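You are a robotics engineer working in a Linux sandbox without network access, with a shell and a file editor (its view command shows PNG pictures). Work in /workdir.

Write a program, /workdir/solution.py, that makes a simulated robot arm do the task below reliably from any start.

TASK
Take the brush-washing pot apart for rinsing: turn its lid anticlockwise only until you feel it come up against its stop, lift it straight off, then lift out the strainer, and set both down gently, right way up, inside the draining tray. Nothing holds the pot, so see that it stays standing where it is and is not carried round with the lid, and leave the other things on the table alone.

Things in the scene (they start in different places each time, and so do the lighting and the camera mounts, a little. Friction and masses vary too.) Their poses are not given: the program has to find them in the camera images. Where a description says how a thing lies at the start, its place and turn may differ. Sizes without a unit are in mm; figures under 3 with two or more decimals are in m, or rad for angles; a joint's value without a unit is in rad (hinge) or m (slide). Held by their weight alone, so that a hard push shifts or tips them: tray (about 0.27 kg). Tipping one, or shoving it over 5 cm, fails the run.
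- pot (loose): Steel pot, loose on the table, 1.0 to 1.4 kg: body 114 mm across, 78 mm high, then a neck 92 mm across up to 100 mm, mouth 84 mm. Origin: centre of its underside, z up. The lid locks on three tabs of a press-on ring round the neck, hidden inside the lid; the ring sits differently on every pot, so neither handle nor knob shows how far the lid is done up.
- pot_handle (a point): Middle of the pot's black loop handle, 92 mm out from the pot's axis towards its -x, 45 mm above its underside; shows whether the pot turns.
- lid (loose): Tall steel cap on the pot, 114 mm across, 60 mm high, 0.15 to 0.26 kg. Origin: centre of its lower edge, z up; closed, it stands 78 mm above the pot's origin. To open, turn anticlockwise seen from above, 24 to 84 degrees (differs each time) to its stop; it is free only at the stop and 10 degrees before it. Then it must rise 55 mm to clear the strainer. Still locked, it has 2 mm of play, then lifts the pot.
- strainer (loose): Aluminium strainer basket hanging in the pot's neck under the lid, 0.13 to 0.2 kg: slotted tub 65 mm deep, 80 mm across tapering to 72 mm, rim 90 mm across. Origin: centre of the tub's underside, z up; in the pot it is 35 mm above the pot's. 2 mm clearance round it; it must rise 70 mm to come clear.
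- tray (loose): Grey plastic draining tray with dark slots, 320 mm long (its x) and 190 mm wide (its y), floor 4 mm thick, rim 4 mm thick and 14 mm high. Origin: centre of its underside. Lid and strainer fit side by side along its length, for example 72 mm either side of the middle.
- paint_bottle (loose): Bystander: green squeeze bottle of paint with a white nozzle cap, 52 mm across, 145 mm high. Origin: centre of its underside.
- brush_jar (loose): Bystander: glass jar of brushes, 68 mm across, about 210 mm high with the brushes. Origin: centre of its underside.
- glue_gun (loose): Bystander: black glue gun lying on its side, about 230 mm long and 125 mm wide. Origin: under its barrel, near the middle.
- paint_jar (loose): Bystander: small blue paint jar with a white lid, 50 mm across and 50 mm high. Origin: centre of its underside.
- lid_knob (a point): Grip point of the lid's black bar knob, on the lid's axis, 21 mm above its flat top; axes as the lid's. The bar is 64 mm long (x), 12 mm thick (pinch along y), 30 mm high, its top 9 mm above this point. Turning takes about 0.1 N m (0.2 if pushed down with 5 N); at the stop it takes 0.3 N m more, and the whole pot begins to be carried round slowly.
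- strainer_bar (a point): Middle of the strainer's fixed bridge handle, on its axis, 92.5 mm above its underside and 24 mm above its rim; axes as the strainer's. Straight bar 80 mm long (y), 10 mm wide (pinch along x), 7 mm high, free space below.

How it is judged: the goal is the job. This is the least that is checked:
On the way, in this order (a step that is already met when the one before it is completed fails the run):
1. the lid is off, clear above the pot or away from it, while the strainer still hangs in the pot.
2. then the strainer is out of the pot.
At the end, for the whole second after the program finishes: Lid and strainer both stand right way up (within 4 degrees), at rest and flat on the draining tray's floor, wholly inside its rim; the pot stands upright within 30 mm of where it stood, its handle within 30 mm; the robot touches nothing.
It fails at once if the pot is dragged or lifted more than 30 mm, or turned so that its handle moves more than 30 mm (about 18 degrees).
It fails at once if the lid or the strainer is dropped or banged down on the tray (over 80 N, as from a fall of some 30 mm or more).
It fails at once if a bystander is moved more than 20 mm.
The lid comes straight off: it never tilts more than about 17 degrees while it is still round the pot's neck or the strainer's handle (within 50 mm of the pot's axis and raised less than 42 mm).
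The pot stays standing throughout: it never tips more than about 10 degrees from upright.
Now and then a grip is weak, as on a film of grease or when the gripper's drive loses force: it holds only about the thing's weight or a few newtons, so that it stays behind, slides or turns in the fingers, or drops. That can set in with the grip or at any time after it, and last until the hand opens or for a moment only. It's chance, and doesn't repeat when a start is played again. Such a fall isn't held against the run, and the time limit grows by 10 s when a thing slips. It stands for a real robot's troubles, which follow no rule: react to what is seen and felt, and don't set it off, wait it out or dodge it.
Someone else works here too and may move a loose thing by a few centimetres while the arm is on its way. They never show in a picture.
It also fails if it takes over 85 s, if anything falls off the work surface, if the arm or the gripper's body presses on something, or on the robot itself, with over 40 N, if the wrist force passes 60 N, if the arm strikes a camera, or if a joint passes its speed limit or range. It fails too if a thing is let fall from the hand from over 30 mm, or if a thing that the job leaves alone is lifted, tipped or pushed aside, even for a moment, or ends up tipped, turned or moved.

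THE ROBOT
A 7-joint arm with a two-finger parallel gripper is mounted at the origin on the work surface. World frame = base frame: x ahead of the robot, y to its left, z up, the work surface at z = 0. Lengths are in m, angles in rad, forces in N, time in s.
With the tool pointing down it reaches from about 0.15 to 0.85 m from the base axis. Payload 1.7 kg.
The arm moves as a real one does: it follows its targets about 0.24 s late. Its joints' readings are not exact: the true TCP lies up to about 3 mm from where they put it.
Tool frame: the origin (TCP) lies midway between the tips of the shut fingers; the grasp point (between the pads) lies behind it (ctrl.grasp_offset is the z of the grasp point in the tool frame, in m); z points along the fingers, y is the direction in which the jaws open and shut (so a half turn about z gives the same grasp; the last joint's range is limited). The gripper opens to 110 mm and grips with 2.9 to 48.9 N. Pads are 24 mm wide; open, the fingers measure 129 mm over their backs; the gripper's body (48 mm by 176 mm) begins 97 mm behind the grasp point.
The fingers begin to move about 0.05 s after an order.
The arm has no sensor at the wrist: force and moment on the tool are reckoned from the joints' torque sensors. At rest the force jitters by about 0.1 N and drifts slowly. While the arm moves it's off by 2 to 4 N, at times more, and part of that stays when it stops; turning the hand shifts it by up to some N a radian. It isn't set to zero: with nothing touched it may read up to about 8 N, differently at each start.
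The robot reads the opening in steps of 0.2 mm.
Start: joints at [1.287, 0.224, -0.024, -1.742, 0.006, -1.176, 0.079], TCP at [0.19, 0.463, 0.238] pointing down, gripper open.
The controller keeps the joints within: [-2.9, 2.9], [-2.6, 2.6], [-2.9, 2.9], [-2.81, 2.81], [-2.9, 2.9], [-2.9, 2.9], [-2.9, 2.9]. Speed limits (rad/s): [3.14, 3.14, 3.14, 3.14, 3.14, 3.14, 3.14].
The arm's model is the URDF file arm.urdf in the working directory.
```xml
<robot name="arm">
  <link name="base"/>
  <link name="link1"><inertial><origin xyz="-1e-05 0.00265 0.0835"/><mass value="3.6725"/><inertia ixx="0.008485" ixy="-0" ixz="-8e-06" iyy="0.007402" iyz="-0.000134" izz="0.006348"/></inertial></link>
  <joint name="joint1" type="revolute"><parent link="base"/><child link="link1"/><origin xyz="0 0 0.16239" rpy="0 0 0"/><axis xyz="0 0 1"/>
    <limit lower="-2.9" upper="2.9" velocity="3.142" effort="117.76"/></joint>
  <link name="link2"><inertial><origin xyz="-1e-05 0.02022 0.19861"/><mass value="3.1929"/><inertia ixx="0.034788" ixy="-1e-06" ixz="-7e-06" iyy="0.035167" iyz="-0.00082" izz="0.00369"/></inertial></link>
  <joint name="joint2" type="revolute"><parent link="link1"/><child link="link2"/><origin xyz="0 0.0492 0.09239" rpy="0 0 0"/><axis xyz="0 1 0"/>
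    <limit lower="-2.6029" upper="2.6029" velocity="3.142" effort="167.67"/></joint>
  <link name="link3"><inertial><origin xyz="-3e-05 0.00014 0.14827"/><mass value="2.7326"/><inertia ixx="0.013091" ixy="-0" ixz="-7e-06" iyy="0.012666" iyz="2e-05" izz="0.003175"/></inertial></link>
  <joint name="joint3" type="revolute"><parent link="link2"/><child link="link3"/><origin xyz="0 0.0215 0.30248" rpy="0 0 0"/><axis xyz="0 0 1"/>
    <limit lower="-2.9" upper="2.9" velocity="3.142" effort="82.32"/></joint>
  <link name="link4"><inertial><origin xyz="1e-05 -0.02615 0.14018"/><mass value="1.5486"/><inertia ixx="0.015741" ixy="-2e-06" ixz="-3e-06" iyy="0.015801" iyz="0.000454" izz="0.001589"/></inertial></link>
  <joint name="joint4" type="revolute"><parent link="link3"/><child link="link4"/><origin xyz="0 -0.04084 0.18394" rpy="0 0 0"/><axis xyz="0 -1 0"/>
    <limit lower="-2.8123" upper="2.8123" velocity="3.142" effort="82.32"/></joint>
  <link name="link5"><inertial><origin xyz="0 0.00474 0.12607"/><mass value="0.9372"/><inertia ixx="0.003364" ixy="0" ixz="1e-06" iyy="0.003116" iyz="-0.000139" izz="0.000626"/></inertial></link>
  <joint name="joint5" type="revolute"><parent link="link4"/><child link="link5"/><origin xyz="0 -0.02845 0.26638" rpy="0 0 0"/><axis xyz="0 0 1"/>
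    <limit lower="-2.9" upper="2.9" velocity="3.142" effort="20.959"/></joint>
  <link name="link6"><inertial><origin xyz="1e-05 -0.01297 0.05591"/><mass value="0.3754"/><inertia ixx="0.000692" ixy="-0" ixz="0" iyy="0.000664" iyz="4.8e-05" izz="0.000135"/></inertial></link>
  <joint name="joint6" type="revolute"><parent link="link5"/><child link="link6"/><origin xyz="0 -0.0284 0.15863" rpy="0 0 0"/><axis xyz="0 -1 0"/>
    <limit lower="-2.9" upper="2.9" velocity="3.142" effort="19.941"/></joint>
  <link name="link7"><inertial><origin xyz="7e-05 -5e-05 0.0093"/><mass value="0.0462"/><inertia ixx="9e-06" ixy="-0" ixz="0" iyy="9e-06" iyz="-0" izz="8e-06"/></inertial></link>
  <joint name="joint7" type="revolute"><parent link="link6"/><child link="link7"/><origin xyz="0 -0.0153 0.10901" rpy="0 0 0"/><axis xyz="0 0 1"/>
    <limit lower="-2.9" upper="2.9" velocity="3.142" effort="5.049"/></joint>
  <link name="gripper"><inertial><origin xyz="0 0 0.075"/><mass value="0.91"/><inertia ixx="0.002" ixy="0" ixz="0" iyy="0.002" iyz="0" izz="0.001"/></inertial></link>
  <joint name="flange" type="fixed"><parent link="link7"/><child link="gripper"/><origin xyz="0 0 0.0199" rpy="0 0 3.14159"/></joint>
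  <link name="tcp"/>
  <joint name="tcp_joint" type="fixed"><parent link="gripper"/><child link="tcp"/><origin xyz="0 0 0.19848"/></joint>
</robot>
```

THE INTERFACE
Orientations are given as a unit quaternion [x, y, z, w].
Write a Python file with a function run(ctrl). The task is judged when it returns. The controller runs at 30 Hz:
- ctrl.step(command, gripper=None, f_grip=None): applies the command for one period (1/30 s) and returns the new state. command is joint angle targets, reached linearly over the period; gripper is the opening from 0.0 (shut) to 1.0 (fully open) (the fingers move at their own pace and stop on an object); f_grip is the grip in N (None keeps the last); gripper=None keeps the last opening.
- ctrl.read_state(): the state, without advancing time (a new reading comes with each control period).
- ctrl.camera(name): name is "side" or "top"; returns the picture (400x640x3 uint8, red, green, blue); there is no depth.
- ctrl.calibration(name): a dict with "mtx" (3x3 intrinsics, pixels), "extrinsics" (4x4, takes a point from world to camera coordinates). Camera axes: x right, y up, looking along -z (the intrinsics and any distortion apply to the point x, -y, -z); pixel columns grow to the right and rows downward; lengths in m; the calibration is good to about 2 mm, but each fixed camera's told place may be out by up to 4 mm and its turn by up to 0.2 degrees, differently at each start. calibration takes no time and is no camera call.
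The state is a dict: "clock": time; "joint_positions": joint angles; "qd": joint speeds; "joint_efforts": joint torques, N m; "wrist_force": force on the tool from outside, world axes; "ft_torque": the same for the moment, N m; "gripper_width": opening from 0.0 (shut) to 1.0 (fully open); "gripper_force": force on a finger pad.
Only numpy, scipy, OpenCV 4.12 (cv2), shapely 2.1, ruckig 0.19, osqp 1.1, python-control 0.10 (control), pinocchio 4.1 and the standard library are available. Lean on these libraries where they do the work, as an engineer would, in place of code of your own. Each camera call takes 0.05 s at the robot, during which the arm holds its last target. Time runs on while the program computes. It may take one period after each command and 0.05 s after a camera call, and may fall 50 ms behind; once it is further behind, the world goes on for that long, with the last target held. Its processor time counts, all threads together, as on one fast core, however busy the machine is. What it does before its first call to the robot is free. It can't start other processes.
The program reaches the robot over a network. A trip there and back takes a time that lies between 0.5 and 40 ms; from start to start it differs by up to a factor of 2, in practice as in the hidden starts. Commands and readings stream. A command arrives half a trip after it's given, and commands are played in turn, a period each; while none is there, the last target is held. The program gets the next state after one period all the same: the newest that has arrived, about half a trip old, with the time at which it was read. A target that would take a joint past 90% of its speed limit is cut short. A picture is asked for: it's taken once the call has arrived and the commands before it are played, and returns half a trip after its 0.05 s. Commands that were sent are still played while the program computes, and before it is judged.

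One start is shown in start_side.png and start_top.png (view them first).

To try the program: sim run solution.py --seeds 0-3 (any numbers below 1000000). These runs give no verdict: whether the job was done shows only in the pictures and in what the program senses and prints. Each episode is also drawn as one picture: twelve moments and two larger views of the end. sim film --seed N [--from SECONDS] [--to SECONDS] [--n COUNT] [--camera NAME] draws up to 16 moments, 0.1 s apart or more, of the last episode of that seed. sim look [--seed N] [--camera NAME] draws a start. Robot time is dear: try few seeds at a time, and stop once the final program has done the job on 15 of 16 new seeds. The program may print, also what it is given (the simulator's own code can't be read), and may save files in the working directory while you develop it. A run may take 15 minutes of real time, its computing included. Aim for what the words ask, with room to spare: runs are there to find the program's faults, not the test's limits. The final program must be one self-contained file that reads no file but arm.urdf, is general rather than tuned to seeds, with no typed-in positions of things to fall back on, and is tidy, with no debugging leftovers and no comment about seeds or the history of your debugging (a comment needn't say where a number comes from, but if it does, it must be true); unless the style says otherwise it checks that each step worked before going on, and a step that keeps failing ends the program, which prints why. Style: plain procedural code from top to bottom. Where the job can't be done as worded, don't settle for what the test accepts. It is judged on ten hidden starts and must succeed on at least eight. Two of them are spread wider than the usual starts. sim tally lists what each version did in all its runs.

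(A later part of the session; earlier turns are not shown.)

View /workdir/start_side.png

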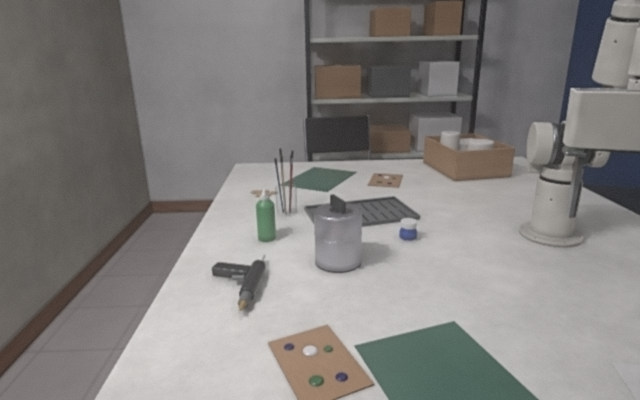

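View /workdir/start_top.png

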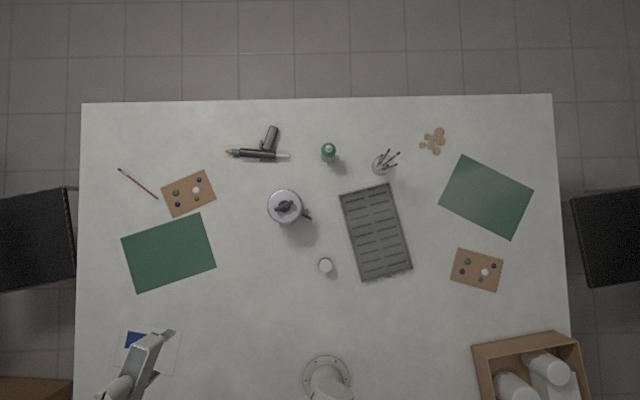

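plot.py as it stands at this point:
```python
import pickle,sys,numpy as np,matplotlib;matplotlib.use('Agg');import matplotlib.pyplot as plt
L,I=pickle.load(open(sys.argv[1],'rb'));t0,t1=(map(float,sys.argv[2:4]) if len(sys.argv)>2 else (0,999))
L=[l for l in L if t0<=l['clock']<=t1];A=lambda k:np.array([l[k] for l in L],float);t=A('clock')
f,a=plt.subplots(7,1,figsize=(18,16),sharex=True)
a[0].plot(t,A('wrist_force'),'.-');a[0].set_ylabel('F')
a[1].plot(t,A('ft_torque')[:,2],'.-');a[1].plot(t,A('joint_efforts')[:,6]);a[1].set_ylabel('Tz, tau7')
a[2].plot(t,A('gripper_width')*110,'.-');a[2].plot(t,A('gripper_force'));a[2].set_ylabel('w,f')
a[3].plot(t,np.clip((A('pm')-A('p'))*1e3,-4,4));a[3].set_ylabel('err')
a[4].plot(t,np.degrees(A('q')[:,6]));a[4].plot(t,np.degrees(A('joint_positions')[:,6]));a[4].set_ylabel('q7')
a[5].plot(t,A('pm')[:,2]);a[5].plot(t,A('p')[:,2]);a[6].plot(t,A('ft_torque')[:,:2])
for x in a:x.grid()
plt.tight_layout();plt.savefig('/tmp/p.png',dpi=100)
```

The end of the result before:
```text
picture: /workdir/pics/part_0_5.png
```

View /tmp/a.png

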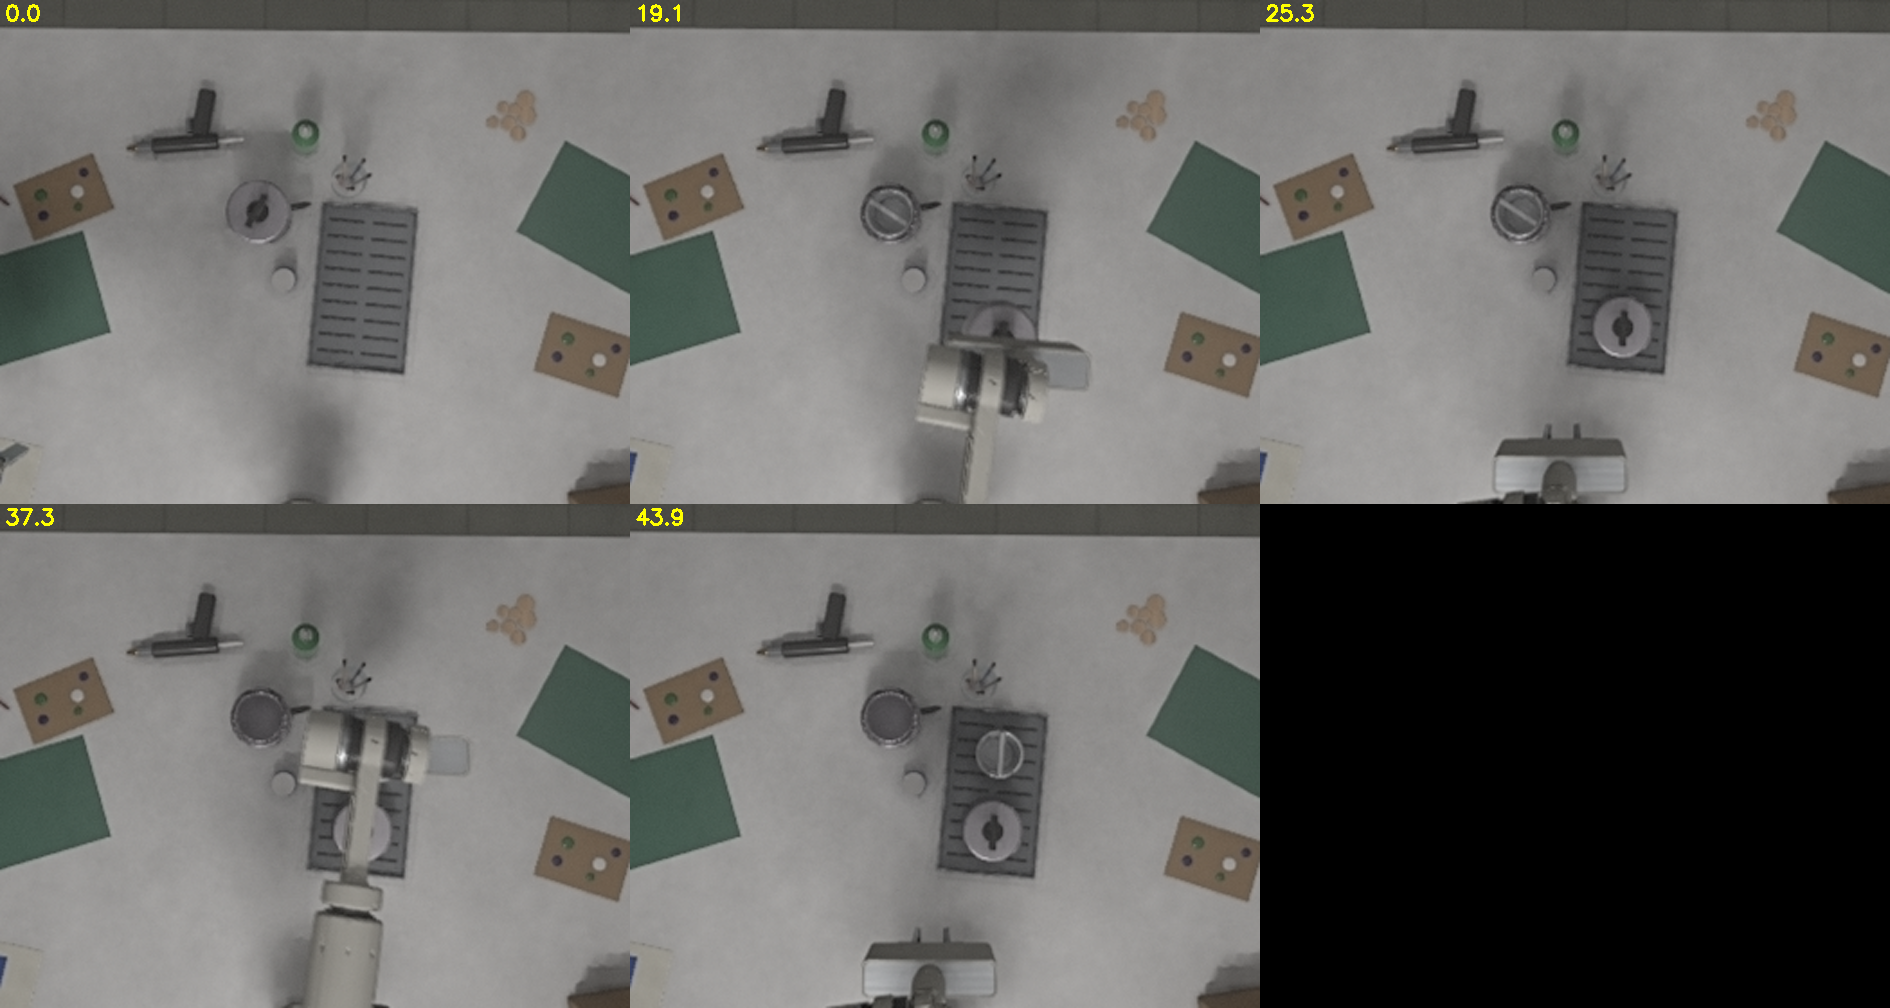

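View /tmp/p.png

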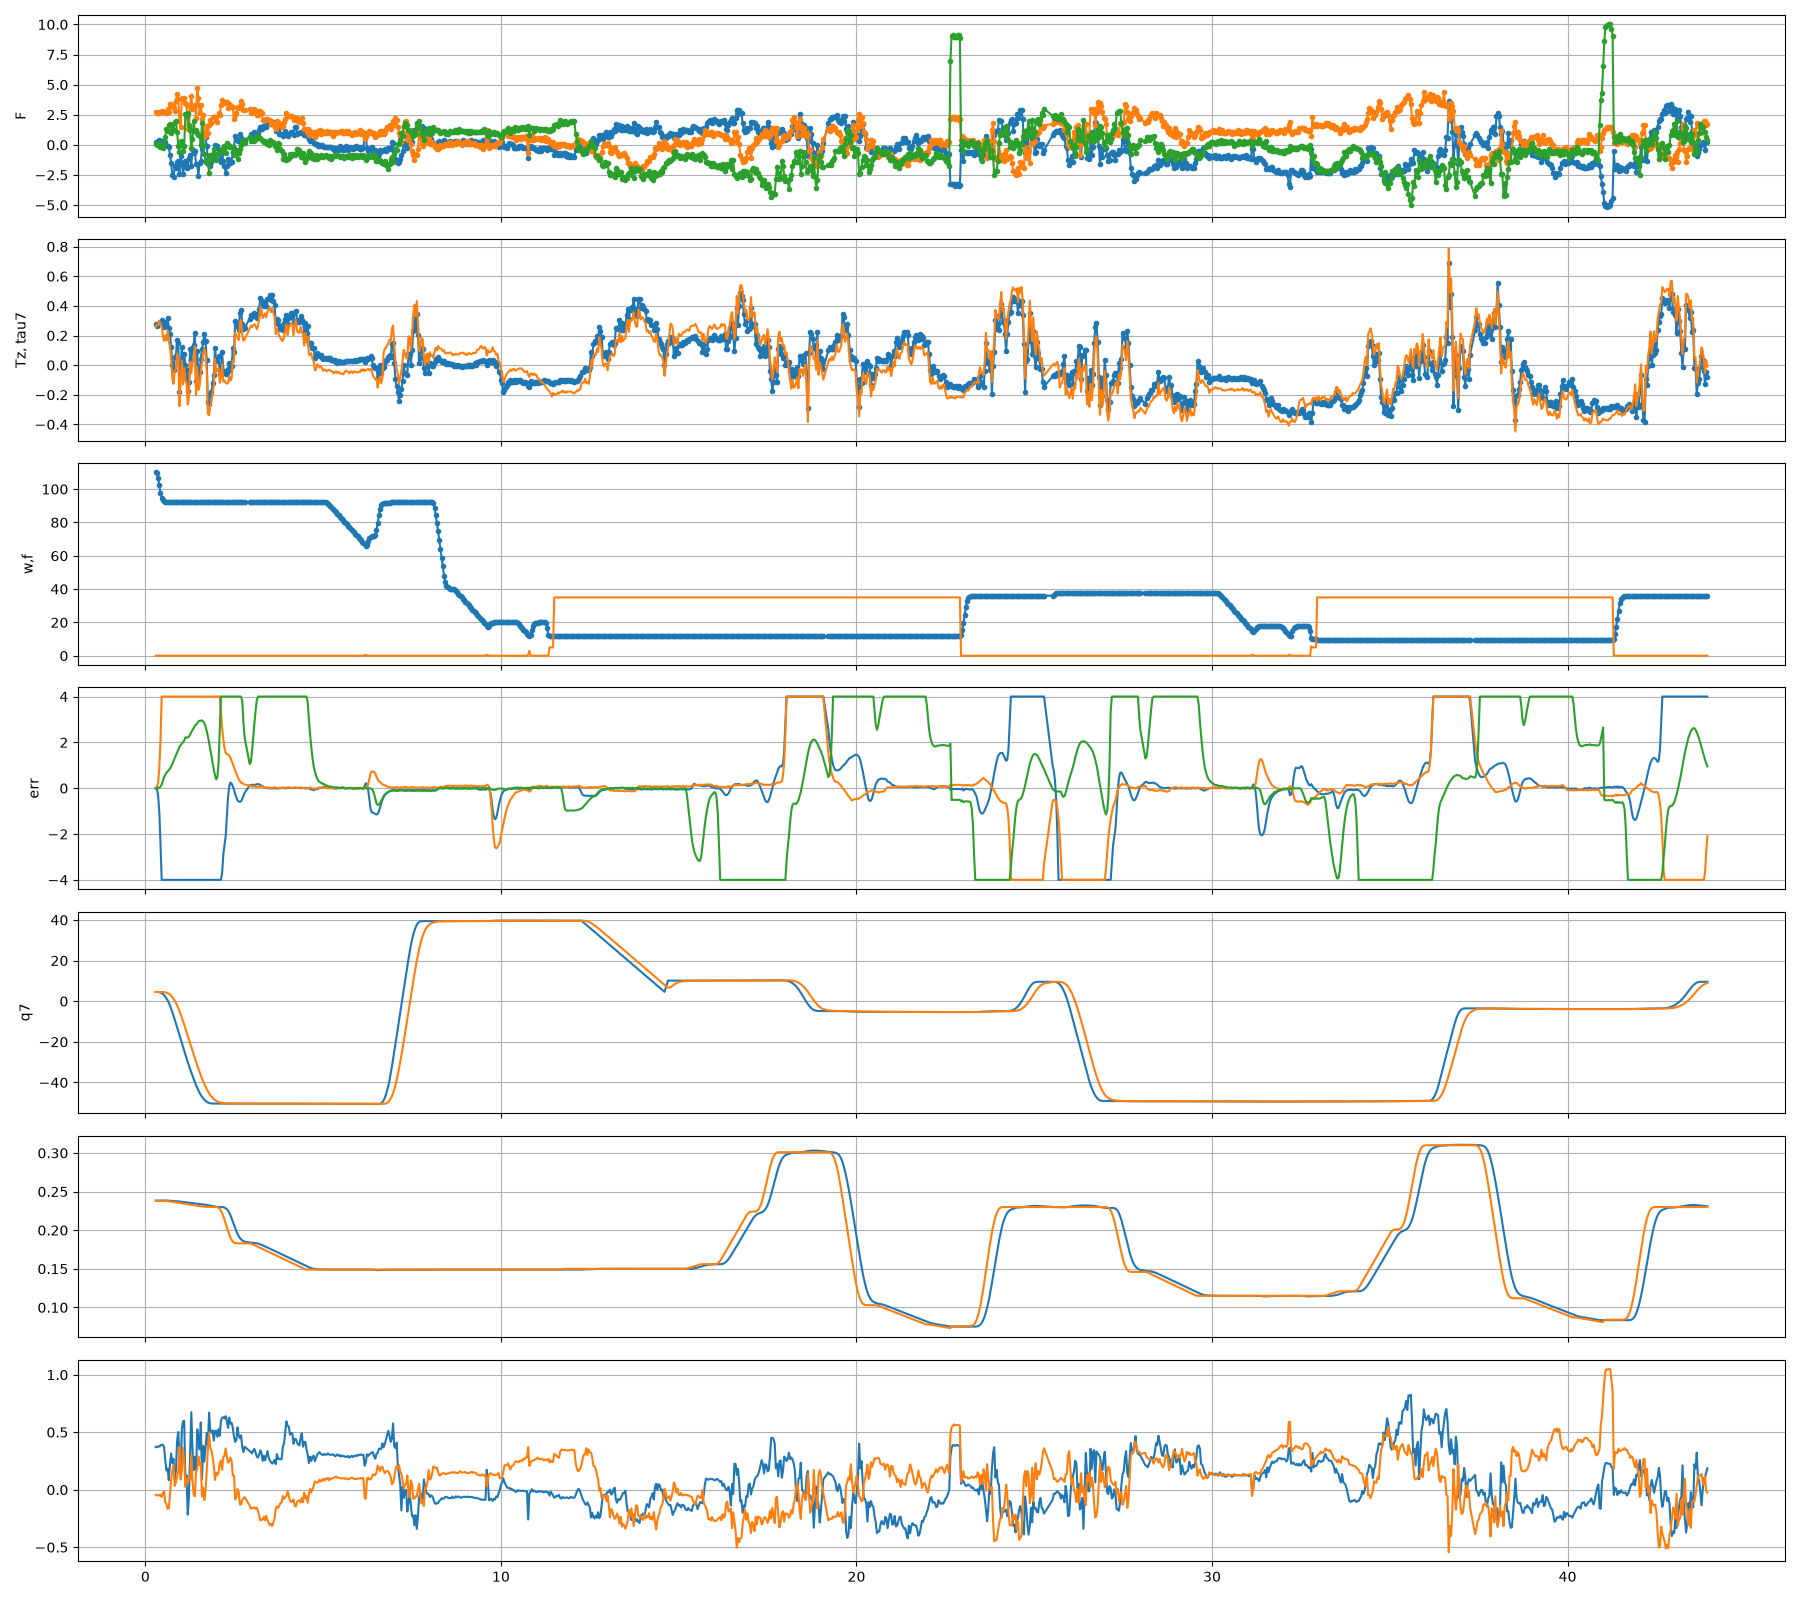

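```bash
cd /workdir; cat > turn.py <<'E'
import pickle,sys,numpy as np,matplotlib;matplotlib.use('Agg');import matplotlib.pyplot as plt
fs=sys.argv[1:]
f,a=plt.subplots(len(fs),3,figsize=(20,3.2*len(fs)),squeeze=False)
for ax,n in zip(a,fs):
    L,I=pickle.load(open(n,'rb'));A=lambda k:np.array([l[k] for l in L],float)
    g=A('gripper_force')>20;i0=np.argmax(g);z=A('p')[:,2];i1=i0+np.argmax(z[i0:]>.17) if (z[i0:]>.17).any() else len(z)
    s=slice(i0,i1);t=A('clock')[s]
    ax[0].plot(t,A('ft_torque')[s,2],'.-');ax[0].plot(t,A('joint_efforts')[s,6]);ax[0].set_title(n)
    ax[1].plot(t,A('qd')[s,6],'.-');ax[1].plot(t,np.degrees(A('joint_positions')-A('q'))[s,6]/10)
    ax[2].plot(t,A('wrist_force')[s])
    for x in ax:x.grid()
plt.tight_layout();plt.savefig('/tmp/p.png',dpi=95)
E
python turn.py data/r_239153.pkl data/e2_497.pkl data/e2_545.pkl data/e1_525.pkl
```

View /tmp/p.png

View /workdir/pics/part_0_5.png

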